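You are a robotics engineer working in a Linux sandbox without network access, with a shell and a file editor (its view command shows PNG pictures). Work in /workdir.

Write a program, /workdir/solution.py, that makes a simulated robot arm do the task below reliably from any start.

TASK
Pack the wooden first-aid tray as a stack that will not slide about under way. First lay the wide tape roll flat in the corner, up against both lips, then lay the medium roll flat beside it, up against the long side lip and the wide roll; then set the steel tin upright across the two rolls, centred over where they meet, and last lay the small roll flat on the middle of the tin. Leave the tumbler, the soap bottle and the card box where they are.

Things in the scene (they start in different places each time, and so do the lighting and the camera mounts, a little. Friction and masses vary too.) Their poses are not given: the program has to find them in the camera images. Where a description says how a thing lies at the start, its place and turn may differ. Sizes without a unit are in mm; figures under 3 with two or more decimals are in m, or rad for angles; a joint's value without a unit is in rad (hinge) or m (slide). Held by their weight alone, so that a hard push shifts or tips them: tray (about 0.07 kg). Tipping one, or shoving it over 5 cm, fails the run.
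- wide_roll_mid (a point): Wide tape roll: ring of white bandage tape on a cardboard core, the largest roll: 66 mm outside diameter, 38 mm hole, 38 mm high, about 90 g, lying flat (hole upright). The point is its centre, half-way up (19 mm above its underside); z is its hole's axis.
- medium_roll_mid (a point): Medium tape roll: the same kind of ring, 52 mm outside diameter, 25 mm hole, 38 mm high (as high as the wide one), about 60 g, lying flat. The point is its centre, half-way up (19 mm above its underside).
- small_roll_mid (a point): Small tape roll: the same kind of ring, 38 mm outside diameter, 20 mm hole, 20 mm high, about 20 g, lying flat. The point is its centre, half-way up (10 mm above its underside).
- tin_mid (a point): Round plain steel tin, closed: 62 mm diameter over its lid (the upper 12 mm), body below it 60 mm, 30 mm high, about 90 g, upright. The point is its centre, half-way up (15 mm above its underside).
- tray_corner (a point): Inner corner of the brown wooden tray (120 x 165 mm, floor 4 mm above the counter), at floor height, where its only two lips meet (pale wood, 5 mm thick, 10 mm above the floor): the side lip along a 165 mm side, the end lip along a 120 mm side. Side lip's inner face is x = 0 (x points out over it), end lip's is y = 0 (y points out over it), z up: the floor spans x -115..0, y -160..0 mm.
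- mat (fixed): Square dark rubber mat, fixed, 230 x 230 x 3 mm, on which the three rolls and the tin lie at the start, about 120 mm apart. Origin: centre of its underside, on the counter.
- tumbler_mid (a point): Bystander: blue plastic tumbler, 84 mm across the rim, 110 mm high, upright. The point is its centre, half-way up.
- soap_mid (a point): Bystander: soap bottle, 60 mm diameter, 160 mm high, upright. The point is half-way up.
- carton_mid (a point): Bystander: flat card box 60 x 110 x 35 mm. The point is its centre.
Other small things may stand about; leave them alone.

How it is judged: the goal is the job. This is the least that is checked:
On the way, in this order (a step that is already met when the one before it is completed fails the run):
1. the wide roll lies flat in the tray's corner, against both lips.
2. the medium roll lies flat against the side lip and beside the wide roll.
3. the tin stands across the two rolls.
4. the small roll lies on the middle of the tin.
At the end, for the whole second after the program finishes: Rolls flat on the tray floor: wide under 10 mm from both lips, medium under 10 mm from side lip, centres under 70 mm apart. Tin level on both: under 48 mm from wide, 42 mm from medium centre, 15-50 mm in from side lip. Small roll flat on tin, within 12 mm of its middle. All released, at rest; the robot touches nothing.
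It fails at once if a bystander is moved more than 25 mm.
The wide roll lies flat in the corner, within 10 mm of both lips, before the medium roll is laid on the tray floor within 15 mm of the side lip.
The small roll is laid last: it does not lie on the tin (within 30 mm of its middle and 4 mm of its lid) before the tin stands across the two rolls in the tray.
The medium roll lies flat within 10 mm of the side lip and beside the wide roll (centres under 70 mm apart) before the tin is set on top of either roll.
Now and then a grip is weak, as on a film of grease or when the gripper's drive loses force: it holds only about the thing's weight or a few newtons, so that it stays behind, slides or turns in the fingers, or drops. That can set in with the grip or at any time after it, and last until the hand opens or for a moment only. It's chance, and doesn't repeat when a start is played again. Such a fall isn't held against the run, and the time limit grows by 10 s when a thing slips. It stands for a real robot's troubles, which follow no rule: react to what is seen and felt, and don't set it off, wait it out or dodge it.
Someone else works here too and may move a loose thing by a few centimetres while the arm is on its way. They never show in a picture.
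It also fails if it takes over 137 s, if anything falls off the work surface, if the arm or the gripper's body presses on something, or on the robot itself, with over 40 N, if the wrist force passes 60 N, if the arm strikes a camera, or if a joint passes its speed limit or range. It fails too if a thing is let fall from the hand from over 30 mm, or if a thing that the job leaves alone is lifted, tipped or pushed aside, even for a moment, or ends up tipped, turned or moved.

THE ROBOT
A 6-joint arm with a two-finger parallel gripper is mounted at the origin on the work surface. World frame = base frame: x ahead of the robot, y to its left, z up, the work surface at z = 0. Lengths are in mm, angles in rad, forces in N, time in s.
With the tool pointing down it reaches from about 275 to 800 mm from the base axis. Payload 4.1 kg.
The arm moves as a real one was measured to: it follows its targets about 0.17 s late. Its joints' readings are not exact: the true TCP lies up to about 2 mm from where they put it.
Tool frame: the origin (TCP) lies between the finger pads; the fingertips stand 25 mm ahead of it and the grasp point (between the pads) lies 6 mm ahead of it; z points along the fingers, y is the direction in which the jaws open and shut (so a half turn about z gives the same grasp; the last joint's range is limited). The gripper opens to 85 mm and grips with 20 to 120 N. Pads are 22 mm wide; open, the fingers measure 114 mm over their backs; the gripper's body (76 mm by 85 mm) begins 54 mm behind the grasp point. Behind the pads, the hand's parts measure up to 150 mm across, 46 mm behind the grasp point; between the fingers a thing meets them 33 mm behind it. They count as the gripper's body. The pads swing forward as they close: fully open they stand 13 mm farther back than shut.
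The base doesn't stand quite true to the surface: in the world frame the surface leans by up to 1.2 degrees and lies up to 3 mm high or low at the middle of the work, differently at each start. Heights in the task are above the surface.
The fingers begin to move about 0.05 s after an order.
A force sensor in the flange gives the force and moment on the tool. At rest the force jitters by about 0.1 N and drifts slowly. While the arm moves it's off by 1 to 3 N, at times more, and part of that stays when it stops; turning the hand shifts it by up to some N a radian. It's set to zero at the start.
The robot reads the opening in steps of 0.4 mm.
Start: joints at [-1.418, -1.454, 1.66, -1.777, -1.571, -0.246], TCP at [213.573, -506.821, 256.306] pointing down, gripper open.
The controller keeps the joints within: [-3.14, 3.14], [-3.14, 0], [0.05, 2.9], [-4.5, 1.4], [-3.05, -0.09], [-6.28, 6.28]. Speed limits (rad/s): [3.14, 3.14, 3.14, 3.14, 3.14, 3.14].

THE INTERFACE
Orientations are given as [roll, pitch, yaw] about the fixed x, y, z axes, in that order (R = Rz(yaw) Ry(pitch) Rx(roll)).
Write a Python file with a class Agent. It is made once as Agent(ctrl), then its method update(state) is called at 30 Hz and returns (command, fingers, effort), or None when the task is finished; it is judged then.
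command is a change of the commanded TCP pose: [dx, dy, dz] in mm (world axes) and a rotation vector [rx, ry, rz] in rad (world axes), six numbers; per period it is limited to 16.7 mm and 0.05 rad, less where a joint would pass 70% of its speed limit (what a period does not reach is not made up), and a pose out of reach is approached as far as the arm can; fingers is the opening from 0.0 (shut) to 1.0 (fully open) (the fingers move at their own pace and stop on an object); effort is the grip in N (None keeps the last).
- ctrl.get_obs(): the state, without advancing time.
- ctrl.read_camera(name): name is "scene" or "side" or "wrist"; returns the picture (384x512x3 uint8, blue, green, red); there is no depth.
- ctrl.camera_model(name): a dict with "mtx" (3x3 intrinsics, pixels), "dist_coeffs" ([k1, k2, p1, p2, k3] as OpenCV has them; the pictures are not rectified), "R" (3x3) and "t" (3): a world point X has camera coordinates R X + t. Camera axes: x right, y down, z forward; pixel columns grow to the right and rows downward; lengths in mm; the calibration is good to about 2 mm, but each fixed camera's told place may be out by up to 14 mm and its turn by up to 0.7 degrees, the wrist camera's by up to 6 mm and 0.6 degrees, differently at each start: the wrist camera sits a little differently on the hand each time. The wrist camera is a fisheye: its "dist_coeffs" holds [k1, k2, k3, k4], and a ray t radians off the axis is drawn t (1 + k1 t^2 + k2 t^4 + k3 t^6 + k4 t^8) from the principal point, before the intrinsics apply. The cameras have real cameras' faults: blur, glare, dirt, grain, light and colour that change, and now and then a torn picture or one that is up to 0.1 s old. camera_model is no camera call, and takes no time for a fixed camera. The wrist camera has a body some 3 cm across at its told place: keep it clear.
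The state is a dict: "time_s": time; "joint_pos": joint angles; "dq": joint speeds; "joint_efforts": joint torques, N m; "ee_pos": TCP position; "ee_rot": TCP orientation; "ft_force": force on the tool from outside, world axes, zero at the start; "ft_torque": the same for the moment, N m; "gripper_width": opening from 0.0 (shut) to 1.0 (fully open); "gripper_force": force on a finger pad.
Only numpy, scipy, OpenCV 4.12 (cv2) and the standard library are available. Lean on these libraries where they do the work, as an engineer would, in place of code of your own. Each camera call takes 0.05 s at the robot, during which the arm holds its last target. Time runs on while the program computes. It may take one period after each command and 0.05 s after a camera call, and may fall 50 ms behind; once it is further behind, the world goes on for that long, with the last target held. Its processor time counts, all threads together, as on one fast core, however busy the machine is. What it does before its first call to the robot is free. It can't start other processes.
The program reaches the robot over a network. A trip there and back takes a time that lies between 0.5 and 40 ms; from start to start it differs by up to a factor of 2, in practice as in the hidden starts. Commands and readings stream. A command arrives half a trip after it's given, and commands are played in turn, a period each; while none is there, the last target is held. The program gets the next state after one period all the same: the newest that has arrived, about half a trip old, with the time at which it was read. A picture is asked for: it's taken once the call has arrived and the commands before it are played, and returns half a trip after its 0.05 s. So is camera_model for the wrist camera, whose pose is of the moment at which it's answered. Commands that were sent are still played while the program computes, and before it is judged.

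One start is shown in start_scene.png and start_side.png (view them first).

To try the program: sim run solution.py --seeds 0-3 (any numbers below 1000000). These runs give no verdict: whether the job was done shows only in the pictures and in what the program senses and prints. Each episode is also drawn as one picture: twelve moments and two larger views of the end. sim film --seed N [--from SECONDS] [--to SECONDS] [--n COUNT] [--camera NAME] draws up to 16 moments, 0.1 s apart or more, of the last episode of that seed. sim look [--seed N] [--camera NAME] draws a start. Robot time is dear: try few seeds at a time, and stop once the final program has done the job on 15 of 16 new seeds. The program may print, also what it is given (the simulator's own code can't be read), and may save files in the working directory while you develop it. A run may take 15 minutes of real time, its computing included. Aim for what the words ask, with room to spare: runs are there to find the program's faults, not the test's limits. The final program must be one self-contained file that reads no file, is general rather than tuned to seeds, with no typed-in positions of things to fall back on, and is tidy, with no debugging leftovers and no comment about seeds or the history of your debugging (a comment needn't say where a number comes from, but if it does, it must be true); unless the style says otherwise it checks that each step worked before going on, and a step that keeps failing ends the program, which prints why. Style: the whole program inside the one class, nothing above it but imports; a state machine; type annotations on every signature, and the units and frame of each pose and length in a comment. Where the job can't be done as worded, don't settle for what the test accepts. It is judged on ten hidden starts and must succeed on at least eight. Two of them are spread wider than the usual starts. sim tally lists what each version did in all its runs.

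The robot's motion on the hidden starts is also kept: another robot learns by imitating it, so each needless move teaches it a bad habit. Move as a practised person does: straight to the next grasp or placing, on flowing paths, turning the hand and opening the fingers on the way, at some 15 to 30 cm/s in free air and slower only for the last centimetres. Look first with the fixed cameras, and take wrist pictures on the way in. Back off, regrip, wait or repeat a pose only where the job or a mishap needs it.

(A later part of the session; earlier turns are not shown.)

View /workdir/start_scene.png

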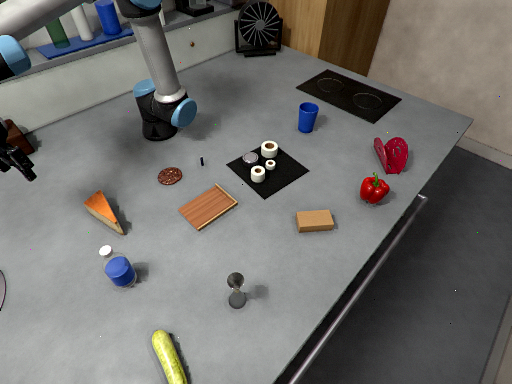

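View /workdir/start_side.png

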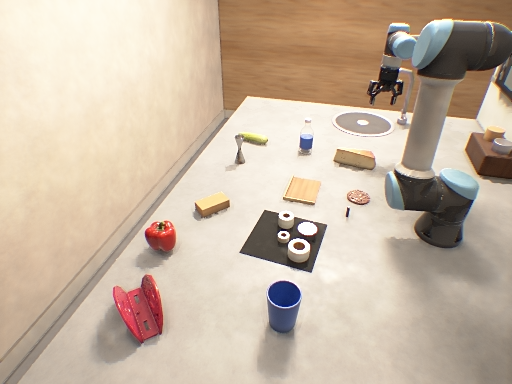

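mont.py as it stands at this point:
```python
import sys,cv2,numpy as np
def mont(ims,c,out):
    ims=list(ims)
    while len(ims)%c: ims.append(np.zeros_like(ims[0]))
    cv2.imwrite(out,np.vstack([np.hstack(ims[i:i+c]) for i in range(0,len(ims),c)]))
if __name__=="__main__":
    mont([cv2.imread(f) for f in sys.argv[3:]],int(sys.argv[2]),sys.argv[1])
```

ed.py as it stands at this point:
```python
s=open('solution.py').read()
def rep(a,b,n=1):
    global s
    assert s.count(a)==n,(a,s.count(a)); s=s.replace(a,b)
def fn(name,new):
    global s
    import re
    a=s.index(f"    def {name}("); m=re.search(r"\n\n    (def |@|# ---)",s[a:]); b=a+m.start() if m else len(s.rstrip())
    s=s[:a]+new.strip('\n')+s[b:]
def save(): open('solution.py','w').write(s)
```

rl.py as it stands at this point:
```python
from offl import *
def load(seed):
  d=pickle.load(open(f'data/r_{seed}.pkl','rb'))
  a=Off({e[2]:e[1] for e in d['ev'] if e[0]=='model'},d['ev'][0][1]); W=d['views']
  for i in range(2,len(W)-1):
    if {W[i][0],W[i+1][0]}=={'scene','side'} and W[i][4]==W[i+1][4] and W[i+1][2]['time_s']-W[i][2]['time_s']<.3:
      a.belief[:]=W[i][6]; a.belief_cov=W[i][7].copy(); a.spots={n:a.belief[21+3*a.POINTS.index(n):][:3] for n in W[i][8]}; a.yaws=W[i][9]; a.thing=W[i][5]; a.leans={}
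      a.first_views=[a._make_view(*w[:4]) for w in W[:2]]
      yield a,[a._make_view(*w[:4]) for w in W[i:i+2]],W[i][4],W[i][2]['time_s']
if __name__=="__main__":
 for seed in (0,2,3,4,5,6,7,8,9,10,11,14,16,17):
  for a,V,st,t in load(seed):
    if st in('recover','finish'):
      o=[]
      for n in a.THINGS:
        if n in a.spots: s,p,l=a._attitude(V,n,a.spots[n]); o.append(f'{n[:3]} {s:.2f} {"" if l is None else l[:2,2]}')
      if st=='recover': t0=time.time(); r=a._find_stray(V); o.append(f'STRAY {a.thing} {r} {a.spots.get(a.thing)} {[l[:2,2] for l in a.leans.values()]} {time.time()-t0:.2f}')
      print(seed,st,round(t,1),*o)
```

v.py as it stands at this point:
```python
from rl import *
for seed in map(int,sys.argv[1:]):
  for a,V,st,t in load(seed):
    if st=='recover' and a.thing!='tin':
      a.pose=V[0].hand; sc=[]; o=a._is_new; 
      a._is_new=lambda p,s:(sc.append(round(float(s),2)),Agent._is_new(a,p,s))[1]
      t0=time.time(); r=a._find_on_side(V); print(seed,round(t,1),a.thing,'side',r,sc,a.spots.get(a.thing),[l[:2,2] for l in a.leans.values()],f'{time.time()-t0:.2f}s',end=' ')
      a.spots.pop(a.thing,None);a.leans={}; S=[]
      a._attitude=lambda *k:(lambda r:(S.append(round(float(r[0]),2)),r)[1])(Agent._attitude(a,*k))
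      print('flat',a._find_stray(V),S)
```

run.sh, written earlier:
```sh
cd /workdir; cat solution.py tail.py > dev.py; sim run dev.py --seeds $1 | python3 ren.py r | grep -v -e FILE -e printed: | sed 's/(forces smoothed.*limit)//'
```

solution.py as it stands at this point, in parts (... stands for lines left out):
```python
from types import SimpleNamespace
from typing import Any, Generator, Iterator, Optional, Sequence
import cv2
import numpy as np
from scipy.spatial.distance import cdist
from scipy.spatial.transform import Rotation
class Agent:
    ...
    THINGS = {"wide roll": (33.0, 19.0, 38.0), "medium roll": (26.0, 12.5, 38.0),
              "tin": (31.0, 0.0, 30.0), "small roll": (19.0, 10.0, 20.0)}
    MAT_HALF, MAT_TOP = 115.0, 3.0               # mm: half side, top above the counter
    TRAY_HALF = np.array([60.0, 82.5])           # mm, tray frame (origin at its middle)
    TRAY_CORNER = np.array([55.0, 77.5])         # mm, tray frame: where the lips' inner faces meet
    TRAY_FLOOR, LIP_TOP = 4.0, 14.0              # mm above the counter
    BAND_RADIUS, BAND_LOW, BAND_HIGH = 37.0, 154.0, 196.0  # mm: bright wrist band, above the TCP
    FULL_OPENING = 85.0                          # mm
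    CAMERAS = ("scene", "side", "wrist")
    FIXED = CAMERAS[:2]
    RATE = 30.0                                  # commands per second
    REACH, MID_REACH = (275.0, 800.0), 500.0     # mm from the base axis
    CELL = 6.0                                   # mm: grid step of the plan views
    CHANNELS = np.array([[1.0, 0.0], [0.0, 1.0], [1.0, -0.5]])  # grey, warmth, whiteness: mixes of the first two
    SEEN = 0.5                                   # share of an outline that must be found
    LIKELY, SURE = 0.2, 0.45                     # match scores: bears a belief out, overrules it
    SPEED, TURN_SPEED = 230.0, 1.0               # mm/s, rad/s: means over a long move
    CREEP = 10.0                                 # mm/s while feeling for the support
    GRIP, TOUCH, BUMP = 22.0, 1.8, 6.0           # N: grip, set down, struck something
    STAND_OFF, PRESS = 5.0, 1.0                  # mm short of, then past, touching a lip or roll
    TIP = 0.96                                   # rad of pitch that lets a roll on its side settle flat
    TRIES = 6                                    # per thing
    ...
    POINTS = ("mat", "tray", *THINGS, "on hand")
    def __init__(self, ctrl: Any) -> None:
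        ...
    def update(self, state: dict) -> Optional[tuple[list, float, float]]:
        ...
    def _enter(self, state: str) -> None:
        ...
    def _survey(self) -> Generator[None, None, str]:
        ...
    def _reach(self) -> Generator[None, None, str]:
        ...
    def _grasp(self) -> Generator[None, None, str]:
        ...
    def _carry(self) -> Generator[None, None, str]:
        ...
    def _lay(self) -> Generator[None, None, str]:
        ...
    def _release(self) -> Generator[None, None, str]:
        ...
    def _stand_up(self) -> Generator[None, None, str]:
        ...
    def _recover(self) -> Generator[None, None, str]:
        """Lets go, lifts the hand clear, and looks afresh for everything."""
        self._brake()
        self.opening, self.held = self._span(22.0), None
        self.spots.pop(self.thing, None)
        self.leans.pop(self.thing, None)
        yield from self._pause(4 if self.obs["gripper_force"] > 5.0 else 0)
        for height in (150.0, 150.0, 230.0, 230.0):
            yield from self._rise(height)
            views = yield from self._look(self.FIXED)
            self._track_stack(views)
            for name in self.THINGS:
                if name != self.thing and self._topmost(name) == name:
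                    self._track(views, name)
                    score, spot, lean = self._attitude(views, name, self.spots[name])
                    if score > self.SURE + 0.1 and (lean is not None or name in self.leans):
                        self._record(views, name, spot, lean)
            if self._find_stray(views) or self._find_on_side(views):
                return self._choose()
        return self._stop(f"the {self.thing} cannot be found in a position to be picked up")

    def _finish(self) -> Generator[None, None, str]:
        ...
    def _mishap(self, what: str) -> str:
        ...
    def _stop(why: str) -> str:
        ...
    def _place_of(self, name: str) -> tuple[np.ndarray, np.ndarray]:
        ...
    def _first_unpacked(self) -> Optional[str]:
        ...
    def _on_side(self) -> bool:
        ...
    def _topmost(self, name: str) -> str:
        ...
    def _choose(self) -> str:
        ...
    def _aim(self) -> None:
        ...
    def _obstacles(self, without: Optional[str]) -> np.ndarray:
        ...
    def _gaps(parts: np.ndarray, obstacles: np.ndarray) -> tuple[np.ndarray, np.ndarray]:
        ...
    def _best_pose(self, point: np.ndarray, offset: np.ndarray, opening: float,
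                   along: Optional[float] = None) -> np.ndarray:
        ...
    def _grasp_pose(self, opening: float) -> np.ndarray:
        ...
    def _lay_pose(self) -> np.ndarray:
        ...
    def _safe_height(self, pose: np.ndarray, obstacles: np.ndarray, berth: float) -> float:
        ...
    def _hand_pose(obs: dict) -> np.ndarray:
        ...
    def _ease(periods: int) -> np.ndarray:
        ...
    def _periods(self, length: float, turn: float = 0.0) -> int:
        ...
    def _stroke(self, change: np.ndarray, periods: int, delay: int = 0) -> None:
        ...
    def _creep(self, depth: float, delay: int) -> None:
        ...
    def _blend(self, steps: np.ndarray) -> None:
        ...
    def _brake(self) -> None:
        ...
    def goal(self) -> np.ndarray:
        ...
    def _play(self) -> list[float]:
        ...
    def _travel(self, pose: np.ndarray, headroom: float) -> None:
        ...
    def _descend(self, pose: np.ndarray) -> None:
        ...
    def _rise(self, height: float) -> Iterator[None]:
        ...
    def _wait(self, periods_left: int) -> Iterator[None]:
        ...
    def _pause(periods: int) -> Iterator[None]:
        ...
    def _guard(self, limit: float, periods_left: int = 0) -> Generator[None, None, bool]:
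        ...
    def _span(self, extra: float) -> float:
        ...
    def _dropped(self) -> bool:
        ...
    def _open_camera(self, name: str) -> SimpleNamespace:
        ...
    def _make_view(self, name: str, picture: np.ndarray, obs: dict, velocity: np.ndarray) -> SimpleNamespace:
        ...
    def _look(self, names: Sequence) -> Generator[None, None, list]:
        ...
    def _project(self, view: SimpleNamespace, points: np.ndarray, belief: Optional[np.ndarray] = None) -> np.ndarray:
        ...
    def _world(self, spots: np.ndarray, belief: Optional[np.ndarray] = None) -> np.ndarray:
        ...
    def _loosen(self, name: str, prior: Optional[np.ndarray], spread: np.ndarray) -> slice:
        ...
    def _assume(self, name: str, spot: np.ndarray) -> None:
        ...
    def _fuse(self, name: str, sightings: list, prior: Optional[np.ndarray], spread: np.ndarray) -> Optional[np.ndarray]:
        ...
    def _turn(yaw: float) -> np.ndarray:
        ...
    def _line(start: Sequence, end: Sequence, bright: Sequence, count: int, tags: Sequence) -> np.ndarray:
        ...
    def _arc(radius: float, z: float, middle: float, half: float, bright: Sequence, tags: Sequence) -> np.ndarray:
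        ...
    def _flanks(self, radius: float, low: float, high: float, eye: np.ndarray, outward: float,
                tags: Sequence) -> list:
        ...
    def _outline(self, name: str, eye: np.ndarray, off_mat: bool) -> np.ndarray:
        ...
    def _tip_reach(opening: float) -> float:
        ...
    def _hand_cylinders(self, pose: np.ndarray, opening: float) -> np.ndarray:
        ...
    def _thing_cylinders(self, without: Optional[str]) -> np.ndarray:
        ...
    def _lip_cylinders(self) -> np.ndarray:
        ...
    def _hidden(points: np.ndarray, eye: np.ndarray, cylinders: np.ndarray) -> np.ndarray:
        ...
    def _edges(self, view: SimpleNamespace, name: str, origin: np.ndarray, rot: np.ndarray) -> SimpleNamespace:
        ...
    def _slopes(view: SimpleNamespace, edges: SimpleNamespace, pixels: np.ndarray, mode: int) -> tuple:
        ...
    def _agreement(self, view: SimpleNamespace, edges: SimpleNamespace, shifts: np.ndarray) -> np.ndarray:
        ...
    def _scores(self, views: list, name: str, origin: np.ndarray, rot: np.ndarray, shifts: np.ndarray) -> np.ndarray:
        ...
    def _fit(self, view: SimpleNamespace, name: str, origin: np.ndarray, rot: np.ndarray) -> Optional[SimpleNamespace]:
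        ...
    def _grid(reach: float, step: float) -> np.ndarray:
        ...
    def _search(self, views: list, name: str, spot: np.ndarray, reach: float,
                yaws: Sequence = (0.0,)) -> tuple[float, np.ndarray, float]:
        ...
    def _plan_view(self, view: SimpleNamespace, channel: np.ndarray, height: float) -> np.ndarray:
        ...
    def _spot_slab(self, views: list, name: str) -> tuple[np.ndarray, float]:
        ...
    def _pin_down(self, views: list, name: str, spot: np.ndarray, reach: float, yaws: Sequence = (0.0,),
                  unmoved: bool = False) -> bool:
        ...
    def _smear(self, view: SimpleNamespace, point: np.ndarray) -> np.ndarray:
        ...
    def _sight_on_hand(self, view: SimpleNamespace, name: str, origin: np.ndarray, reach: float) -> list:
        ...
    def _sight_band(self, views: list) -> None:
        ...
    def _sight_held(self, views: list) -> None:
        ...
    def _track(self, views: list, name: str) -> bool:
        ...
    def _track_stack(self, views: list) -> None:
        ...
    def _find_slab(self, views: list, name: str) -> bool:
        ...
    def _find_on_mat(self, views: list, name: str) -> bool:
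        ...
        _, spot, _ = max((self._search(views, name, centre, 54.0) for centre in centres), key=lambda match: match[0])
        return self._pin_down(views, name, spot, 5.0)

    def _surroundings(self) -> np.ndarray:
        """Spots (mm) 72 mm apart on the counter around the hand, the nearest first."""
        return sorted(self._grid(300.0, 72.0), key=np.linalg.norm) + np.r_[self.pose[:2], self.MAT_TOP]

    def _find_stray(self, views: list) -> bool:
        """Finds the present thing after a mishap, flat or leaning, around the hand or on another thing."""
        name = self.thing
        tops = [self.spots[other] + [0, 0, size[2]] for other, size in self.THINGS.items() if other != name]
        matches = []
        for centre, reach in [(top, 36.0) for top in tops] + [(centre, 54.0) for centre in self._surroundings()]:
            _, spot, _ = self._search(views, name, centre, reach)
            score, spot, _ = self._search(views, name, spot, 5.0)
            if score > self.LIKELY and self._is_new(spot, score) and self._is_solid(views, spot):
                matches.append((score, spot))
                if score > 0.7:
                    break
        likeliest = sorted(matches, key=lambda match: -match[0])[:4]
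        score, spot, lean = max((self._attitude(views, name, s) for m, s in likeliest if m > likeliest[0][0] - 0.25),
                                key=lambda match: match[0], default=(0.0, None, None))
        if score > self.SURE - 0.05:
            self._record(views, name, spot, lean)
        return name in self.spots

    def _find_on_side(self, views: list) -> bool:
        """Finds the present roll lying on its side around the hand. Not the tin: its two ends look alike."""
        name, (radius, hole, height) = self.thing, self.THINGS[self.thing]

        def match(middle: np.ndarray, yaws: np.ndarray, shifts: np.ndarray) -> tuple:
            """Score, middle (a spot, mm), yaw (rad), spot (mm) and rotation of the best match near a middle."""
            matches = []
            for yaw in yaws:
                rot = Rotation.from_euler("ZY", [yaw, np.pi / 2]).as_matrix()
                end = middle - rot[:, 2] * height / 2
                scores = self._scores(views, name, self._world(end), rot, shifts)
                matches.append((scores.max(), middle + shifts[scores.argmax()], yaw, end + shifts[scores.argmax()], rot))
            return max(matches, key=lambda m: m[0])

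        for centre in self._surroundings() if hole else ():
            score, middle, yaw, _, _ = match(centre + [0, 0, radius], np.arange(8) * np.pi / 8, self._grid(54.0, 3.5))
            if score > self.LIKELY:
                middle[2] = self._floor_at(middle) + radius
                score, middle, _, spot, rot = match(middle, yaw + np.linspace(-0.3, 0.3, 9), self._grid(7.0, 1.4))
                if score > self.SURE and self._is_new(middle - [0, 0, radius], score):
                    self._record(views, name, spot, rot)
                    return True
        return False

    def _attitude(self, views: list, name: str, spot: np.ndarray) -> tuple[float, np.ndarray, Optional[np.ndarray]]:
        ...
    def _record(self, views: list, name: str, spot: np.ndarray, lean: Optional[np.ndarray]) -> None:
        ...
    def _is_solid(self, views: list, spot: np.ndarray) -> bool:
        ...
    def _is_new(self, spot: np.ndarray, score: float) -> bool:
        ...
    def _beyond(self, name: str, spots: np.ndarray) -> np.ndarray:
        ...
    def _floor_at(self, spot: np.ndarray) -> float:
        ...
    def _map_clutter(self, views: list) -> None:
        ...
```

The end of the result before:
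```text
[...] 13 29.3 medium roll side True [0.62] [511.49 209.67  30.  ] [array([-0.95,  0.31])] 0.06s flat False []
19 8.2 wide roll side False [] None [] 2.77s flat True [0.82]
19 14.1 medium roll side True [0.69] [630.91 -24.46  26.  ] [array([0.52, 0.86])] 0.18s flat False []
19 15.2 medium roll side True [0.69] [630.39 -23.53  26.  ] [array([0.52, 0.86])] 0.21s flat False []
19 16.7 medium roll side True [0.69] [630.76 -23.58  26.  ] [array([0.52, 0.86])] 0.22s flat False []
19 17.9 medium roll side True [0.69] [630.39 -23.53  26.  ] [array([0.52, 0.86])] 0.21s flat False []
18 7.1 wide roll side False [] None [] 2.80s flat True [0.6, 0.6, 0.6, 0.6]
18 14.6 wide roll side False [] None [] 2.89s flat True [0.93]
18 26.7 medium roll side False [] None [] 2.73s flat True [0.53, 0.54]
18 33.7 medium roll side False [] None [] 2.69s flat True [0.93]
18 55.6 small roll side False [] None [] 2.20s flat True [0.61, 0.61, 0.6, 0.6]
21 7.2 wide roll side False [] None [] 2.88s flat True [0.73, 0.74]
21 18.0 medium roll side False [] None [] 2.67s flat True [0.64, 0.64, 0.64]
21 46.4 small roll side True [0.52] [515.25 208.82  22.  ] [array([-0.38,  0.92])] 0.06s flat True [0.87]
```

```bash
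cd /workdir; cat > inject2.py <<'E'

Logged = Agent
class Agent(Logged):
    def _carry(s):
        s.done=getattr(s,'done',{'tin'})
        if s.thing in s.done: return (yield from super()._carry())
        s.done.add(s.thing); s.TIP=1.22; print('TOPPLE',s.thing)
        r,_,h=s.THINGS[s.thing]; s.held[2]=s.held[2]-(r-h/2)*np.tan(1.22)
        x=yield from s._stand_up(); del s.TIP
        return x
E
bash run.sh 22 inject2.py | tee o.txt; grep -q Error o.txt || bash run.sh 23 inject2.py;  python3 mont.py m2.png 2 $(ls -t pics/*.png | head -2 | tac)
```

View /workdir/m2.png

```text
seed 22: ran (64.48 s, 6.38 s of it while the program computed)
  peaks : {'wrist_N': 12.19, 'joint_speed': 0.36}
    TOPPLE wide roll
    10.2 recover wide roll 
      found wide roll [609.  -32.2  36. ] [ 8.5 56.4]
    Picking up the wide roll again.
    18.1 recover wide roll 
      found wide roll [619.2  -6.2   3. ] None
    Picking up the wide roll again.
    TOPPLE medium roll
    33.1 recover medium roll 
      found medium roll [682.6 -45.7  16.8] [-30.3   0. ]
    Picking up the medium roll again.
    40.0 recover medium roll 
      found medium roll [ 682.4 -128.2   16.8] [-30.3   0. ]
    Picking up the medium roll again.
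    45.2 recover medium roll 
      found medium roll [ 682.4 -128.2   16.8] [-30.3   0. ]
    Picking up the medium roll again.
    50.6 recover medium roll 
      found medium roll [ 682.4 -128.2   16.8] [-30.3   0. ]
    Picking up the medium roll again.
    55.9 recover medium roll 
      found medium roll [ 682.9 -128.2   16.8] [-30.3   0. ]
    Picking up the medium roll again.
    61.4 recover medium roll 
      found medium roll [ 682.4 -128.7   16.8] [-30.3   0. ]
    Picking up the medium roll again.
    Stopped: the medium roll is not packed after 6 tries.
    dz  -0.4 weak []
    END {'wid': array([-33.4, -34.5,   3.2]), 'med': array([   7.4, -449.2,   16.6]), 'tin': array([ -89.5, -447.4,    2.1]), 'sma': array([-129.6, -381.8,    3.3])}
seed 22 drawn, picture: /workdir/pics/film_63_22.png
1 run
seed 23: ran (67.32 s, 6.59 s of it while the program computed)
  peaks : {'wrist_N': 15.94, 'joint_speed': 0.44}; upsets: ['tray was moved 27 mm at 2.3 s']
    TOPPLE wide roll
    12.7 recover wide roll 
      found wide roll [625.1 142.2  36. ] [-13.7  55.3]
    Picking up the wide roll again.
    20.3 recover wide roll 
      found wide roll [617.3 159.8   3. ] None
    Picking up the wide roll again.
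    TOPPLE medium roll
    35.6 recover medium roll 
      found medium roll [612.8 162.8   7.7] [ 7.2 -7.2]
    Picking up the medium roll again.
    42.7 recover medium roll 
      found medium roll [500.9 220.6  12.2] [20.1 -0. ]
    Picking up the medium roll again.
    48.1 recover medium roll 
      found medium roll [500.9 218.1  12.2] [20.1 -0. ]
    Picking up the medium roll again.
    53.5 recover medium roll 
      found medium roll [500.9 216.1  12.2] [20.1 -0. ]
    Picking up the medium roll again.
    58.9 recover medium roll 
      found medium roll [502.9 215.6  12.2] [20.1 -0. ]
    Picking up the medium roll again.
    64.2 recover medium roll 
      found medium roll [500.9 218.1  12.2] [20.1 -0. ]
    Picking up the medium roll again.
    Stopped: the medium roll is not packed after 6 tries.
    dz  0.3 weak []
    END {'wid': array([-34.1, -33. ,   4.4]), 'med': array([-188.3,  250. ,   12.4]), 'tin': array([-158.2,  149. ,    2.5]), 'sma': array([-88. , 190.6,   3.6])}
seed 23 drawn, picture: /workdir/pics/film_64_23.png
1 run
```

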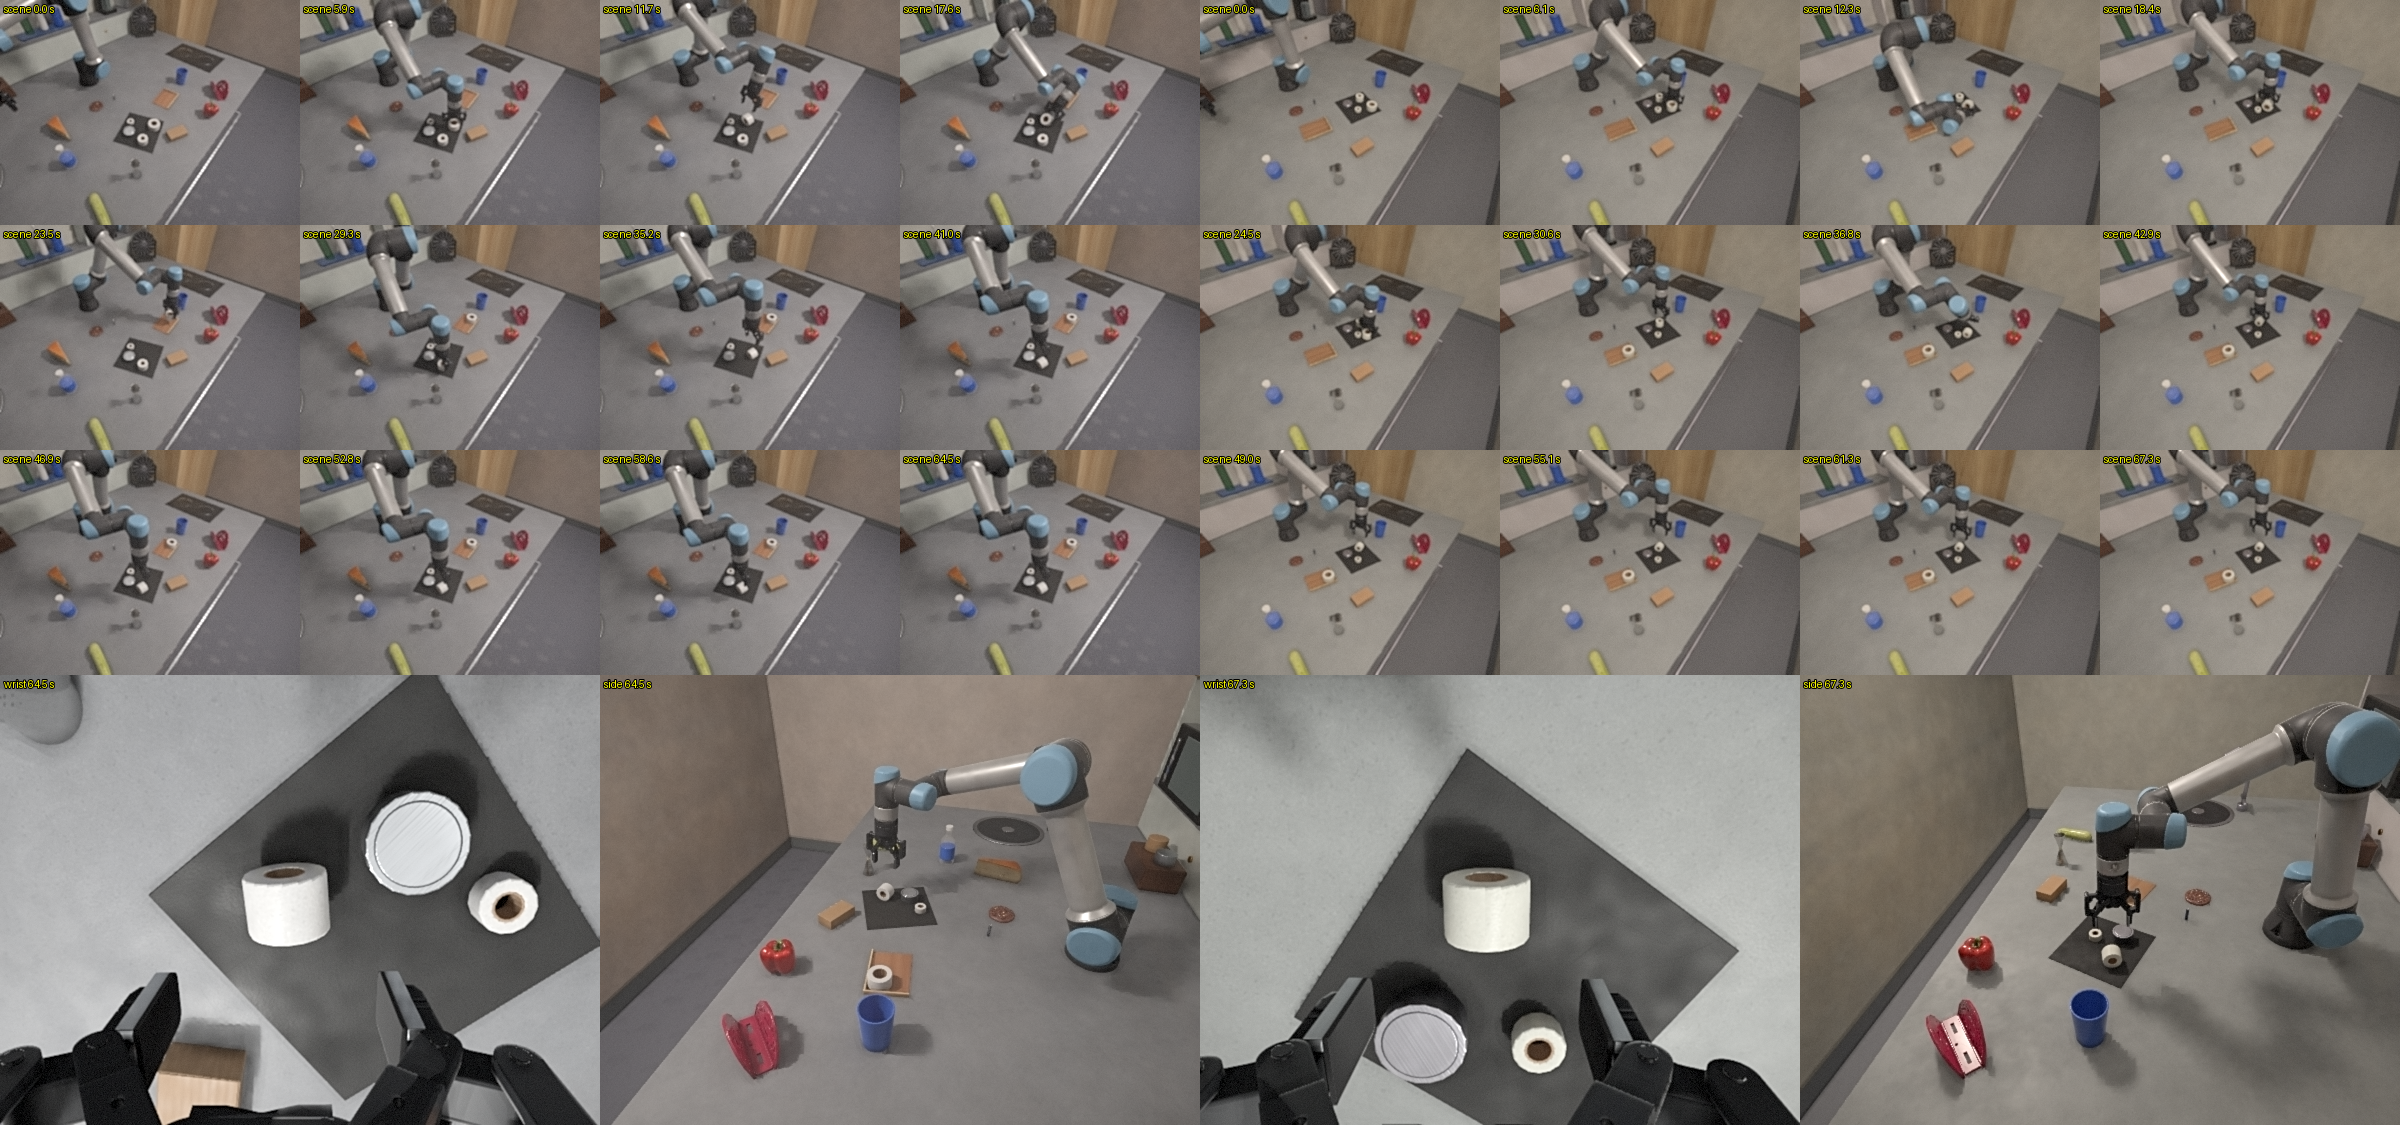

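```bash
cd /workdir; python3 - <<'E'
from ed import *
rep("self._find_stray(views) or self._find_on_side(views)","self._find_stray(views)")
rep('''    def _find_stray(self, views: list) -> bool:
        """Finds the present thing after a mishap, flat or leaning, around the hand or on another thing."""
''','''    def _find_stray(self, views: list) -> bool:
        """Finds the present thing after a mishap, however it came to rest."""
        upright = self._match_upright(views)
        centres = [upright[1] * [1, 1, 0]] * (upright[1] is not None) + [*self._surroundings()] * (upright[0] < self.SURE)
        score, spot, lean = max(upright, self._match_on_side(views, centres), key=lambda match: match[0])
        if score > self.SURE - 0.05:
            self._record(views, self.thing, spot, lean)
        return self.thing in self.spots

    def _match_upright(self, views: list) -> tuple:
        """Score, spot (mm) and lean of the present thing, flat or leaning, around the hand or on another thing."""
''')
rep("""        centres = [upright[1] * [1, 1, 0]] * (upright[1] is not None) + [*self._surroundings()] * (upright[0] < self.SURE)
""","""        centres = self._surroundings() if upright[0] < self.SURE else [upright[1] * [1, 1, 0]]
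""")
rep("""        score, spot, lean = max((self._attitude(views, name, s) for m, s in likeliest if m > likeliest[0][0] - 0.25),
                                key=lambda match: match[0], default=(0.0, None, None))
        if score > self.SURE - 0.05:
            self._record(views, name, spot, lean)
        return name in self.spots
""","""        return max((self._attitude(views, name, spot) for score, spot in likeliest if score > likeliest[0][0] - 0.25),
                   key=lambda match: match[0], default=(0.0, None, None))
""")
rep('''    def _find_on_side(self, views: list) -> bool:
        """Finds the present roll lying on its side around the hand. Not the tin: its two ends look alike."""''','''    def _match_on_side(self, views: list, centres: Sequence) -> tuple:
        """Score, spot (mm) and lean of the present roll on its side near spots. Not the tin: its ends look alike."""''')
rep("for centre in self._surroundings() if hole","for centre in centres if hole")
rep("""                    self._record(views, name, spot, rot)
                    return True
        return False
""","""                    return score, spot, rot
        return 0.0, None, None
""")
save()
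E
cat > v.py <<'E'
from rl import *
for seed in map(int,sys.argv[1:]):
  for a,V,st,t in load(seed):
    if st=='recover':
      a.pose=V[0].hand; u=a._match_upright(V); s=a._match_on_side(V,[u[1]*[1,1,0]])[0] if u[1] is not None else -1
      r=a._find_stray(V); print(seed,round(t,1),a.thing,r,f'{u[0]:.2f} {s:.2f}',[l[2,2].round(2) for l in a.leans.values()])
E
python3 v.py 13 14 17 18 20 21 22 23;  bash run.sh 22-23 inject2.py
```

```text
13 12.0 wide roll True 0.94 0.00 []
13 25.7 medium roll True 0.00 -1.00 [np.float64(0.0)]
13 26.8 medium roll True 0.00 -1.00 [np.float64(0.0)]
13 28.2 medium roll True 0.00 -1.00 [np.float64(0.0)]
13 29.3 medium roll True 0.00 -1.00 [np.float64(0.0)]
14 6.1 wide roll True 0.92 0.00 []
14 18.3 medium roll True 0.81 0.55 [np.float64(0.98)]
14 28.3 tin True 0.65 0.00 []
14 38.1 small roll True 0.90 0.48 []
17 7.3 wide roll True 0.61 0.00 []
17 20.4 medium roll True 0.64 0.00 []
17 34.1 tin True 0.75 0.00 []
17 46.1 small roll True 0.86 0.59 []
18 7.1 wide roll True 0.60 0.00 [np.float64(0.98)]
18 14.6 wide roll True 0.93 0.00 []
18 26.7 medium roll True 0.54 0.00 [np.float64(0.94)]
18 33.7 medium roll True 0.93 0.00 []
18 45.0 tin True 0.58 0.00 []
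18 55.6 small roll True 0.61 0.00 []
20 7.6 wide roll True 0.83 0.00 [np.float64(0.98)]
20 16.0 wide roll True 0.89 0.00 []
20 29.5 medium roll True 0.71 0.00 []
20 41.4 tin True 0.63 0.00 []
20 55.7 small roll True 0.66 0.00 []
21 7.2 wide roll True 0.74 0.00 []
21 18.0 medium roll True 0.64 0.00 []
21 30.5 tin True 0.62 0.00 []
21 46.4 small roll True 0.87 0.53 []
22 12.2 wide roll True 0.30 0.94 [np.float64(0.0)]
22 19.8 wide roll True 0.97 0.46 []
22 35.1 medium roll True 0.50 0.96 [np.float64(0.0)]
22 40.9 medium roll True 0.45 0.92 [np.float64(0.0)]
22 46.2 medium roll True 0.46 0.90 [np.float64(0.0)]
22 51.5 medium roll True 0.45 0.90 [np.float64(0.0)]
22 56.9 medium roll True 0.45 0.91 [np.float64(0.0)]
22 62.3 medium roll True 0.46 0.92 [np.float64(0.0)]
23 14.7 wide roll True 0.39 0.88 [np.float64(0.0)]
23 22.0 wide roll True 0.91 0.00 []
23 37.6 medium roll True 0.46 0.95 [np.float64(0.0)]
23 43.7 medium roll True 0.49 0.96 [np.float64(0.0)]
23 49.1 medium roll True 0.49 0.96 [np.float64(0.0)]
23 54.4 medium roll True 0.49 0.96 [np.float64(0.0)]
23 59.8 medium roll True 0.49 0.96 [np.float64(0.0)]
23 65.1 medium roll True 0.49 0.96 [np.float64(0.0)]
seed 22: ran (80.41 s, 3.99 s of it while the program computed)
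  peaks : {'wrist_N': 12.03, 'joint_speed': 0.37}
    TOPPLE wide roll
    10.1 recover wide roll 
      found wide roll [609.  -32.2  36. ] [ 8.5 56.4]
    Picking up the wide roll again.
    18.1 recover wide roll 
      found wide roll [619.2  -6.2   3. ] None
    Picking up the wide roll again.
    TOPPLE medium roll
    33.2 recover medium roll 
      found medium roll [669.9 -63.2  29. ] [ 8.5 56.4]
    Picking up the medium roll again.
    41.0 recover medium roll 
      found medium roll [666.5 -34.3   3. ] None
    Picking up the medium roll again.
    TOPPLE small roll
    63.4 recover small roll 
      found small roll [ 613.8 -109.2   22. ] [ 8.5 56.4]
    Picking up the small roll again.
    70.8 recover small roll 
      found small roll [616.7 -92.8   3. ] None
    Picking up the small roll again.
    The tray is packed.
    dz  -0.1 -0.0 -0.9 -0.9 weak []
    END {'wid': array([-32.5, -36.1,   3.4]), 'med': array([-26.3, -92.9,   3.7]), 'tin': array([-28.8, -66.7,  39.9]), 'sma': array([-29.1, -66.7,  71.7])}
seed 23: ran (71.47 s, 3.67 s of it while the program computed)
  peaks : {'wrist_N': 14.82, 'joint_speed': 0.44}; upsets: ['tray was moved 27 mm at 2.1 s']
    TOPPLE wide roll
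    12.7 recover wide roll 
      found wide roll [626.5 142.3  36. ] [-13.7  55.3]
    Picking up the wide roll again.
    21.1 recover wide roll 
      found wide roll [619.9 149.8   3. ] None
    Picking up the wide roll again.
    TOPPLE medium roll
    36.6 recover medium roll 
      found medium roll [626.6 150.3  29. ] [-17.8  54.1]
    Picking up the medium roll again.
    44.6 recover medium roll 
      found medium roll [616.9 151.8   3. ] None
    Picking up the medium roll again.
    TOPPLE small roll
    The small roll slipped from the fingers.
    63.4 recover small roll 
      found small roll [571.5 123.4   3. ] None
    Picking up the small roll again.
    The tray is packed.
    dz  0.3 0.1 -0.4 0.1 weak [('med', 'carry'), ('sma', 'carry')]
    END {'wid': array([-34.5, -33.6,   4.1]), 'med': array([-27.8, -90.2,   4. ]), 'tin': array([-30.5, -64.7,  41.4]), 'sma': array([-30.5, -64.3,  72.1])}
seed 22 drawn, picture: /workdir/pics/film_66_22.png
seed 23 drawn, picture: /workdir/pics/film_66_23.png
2 run
```

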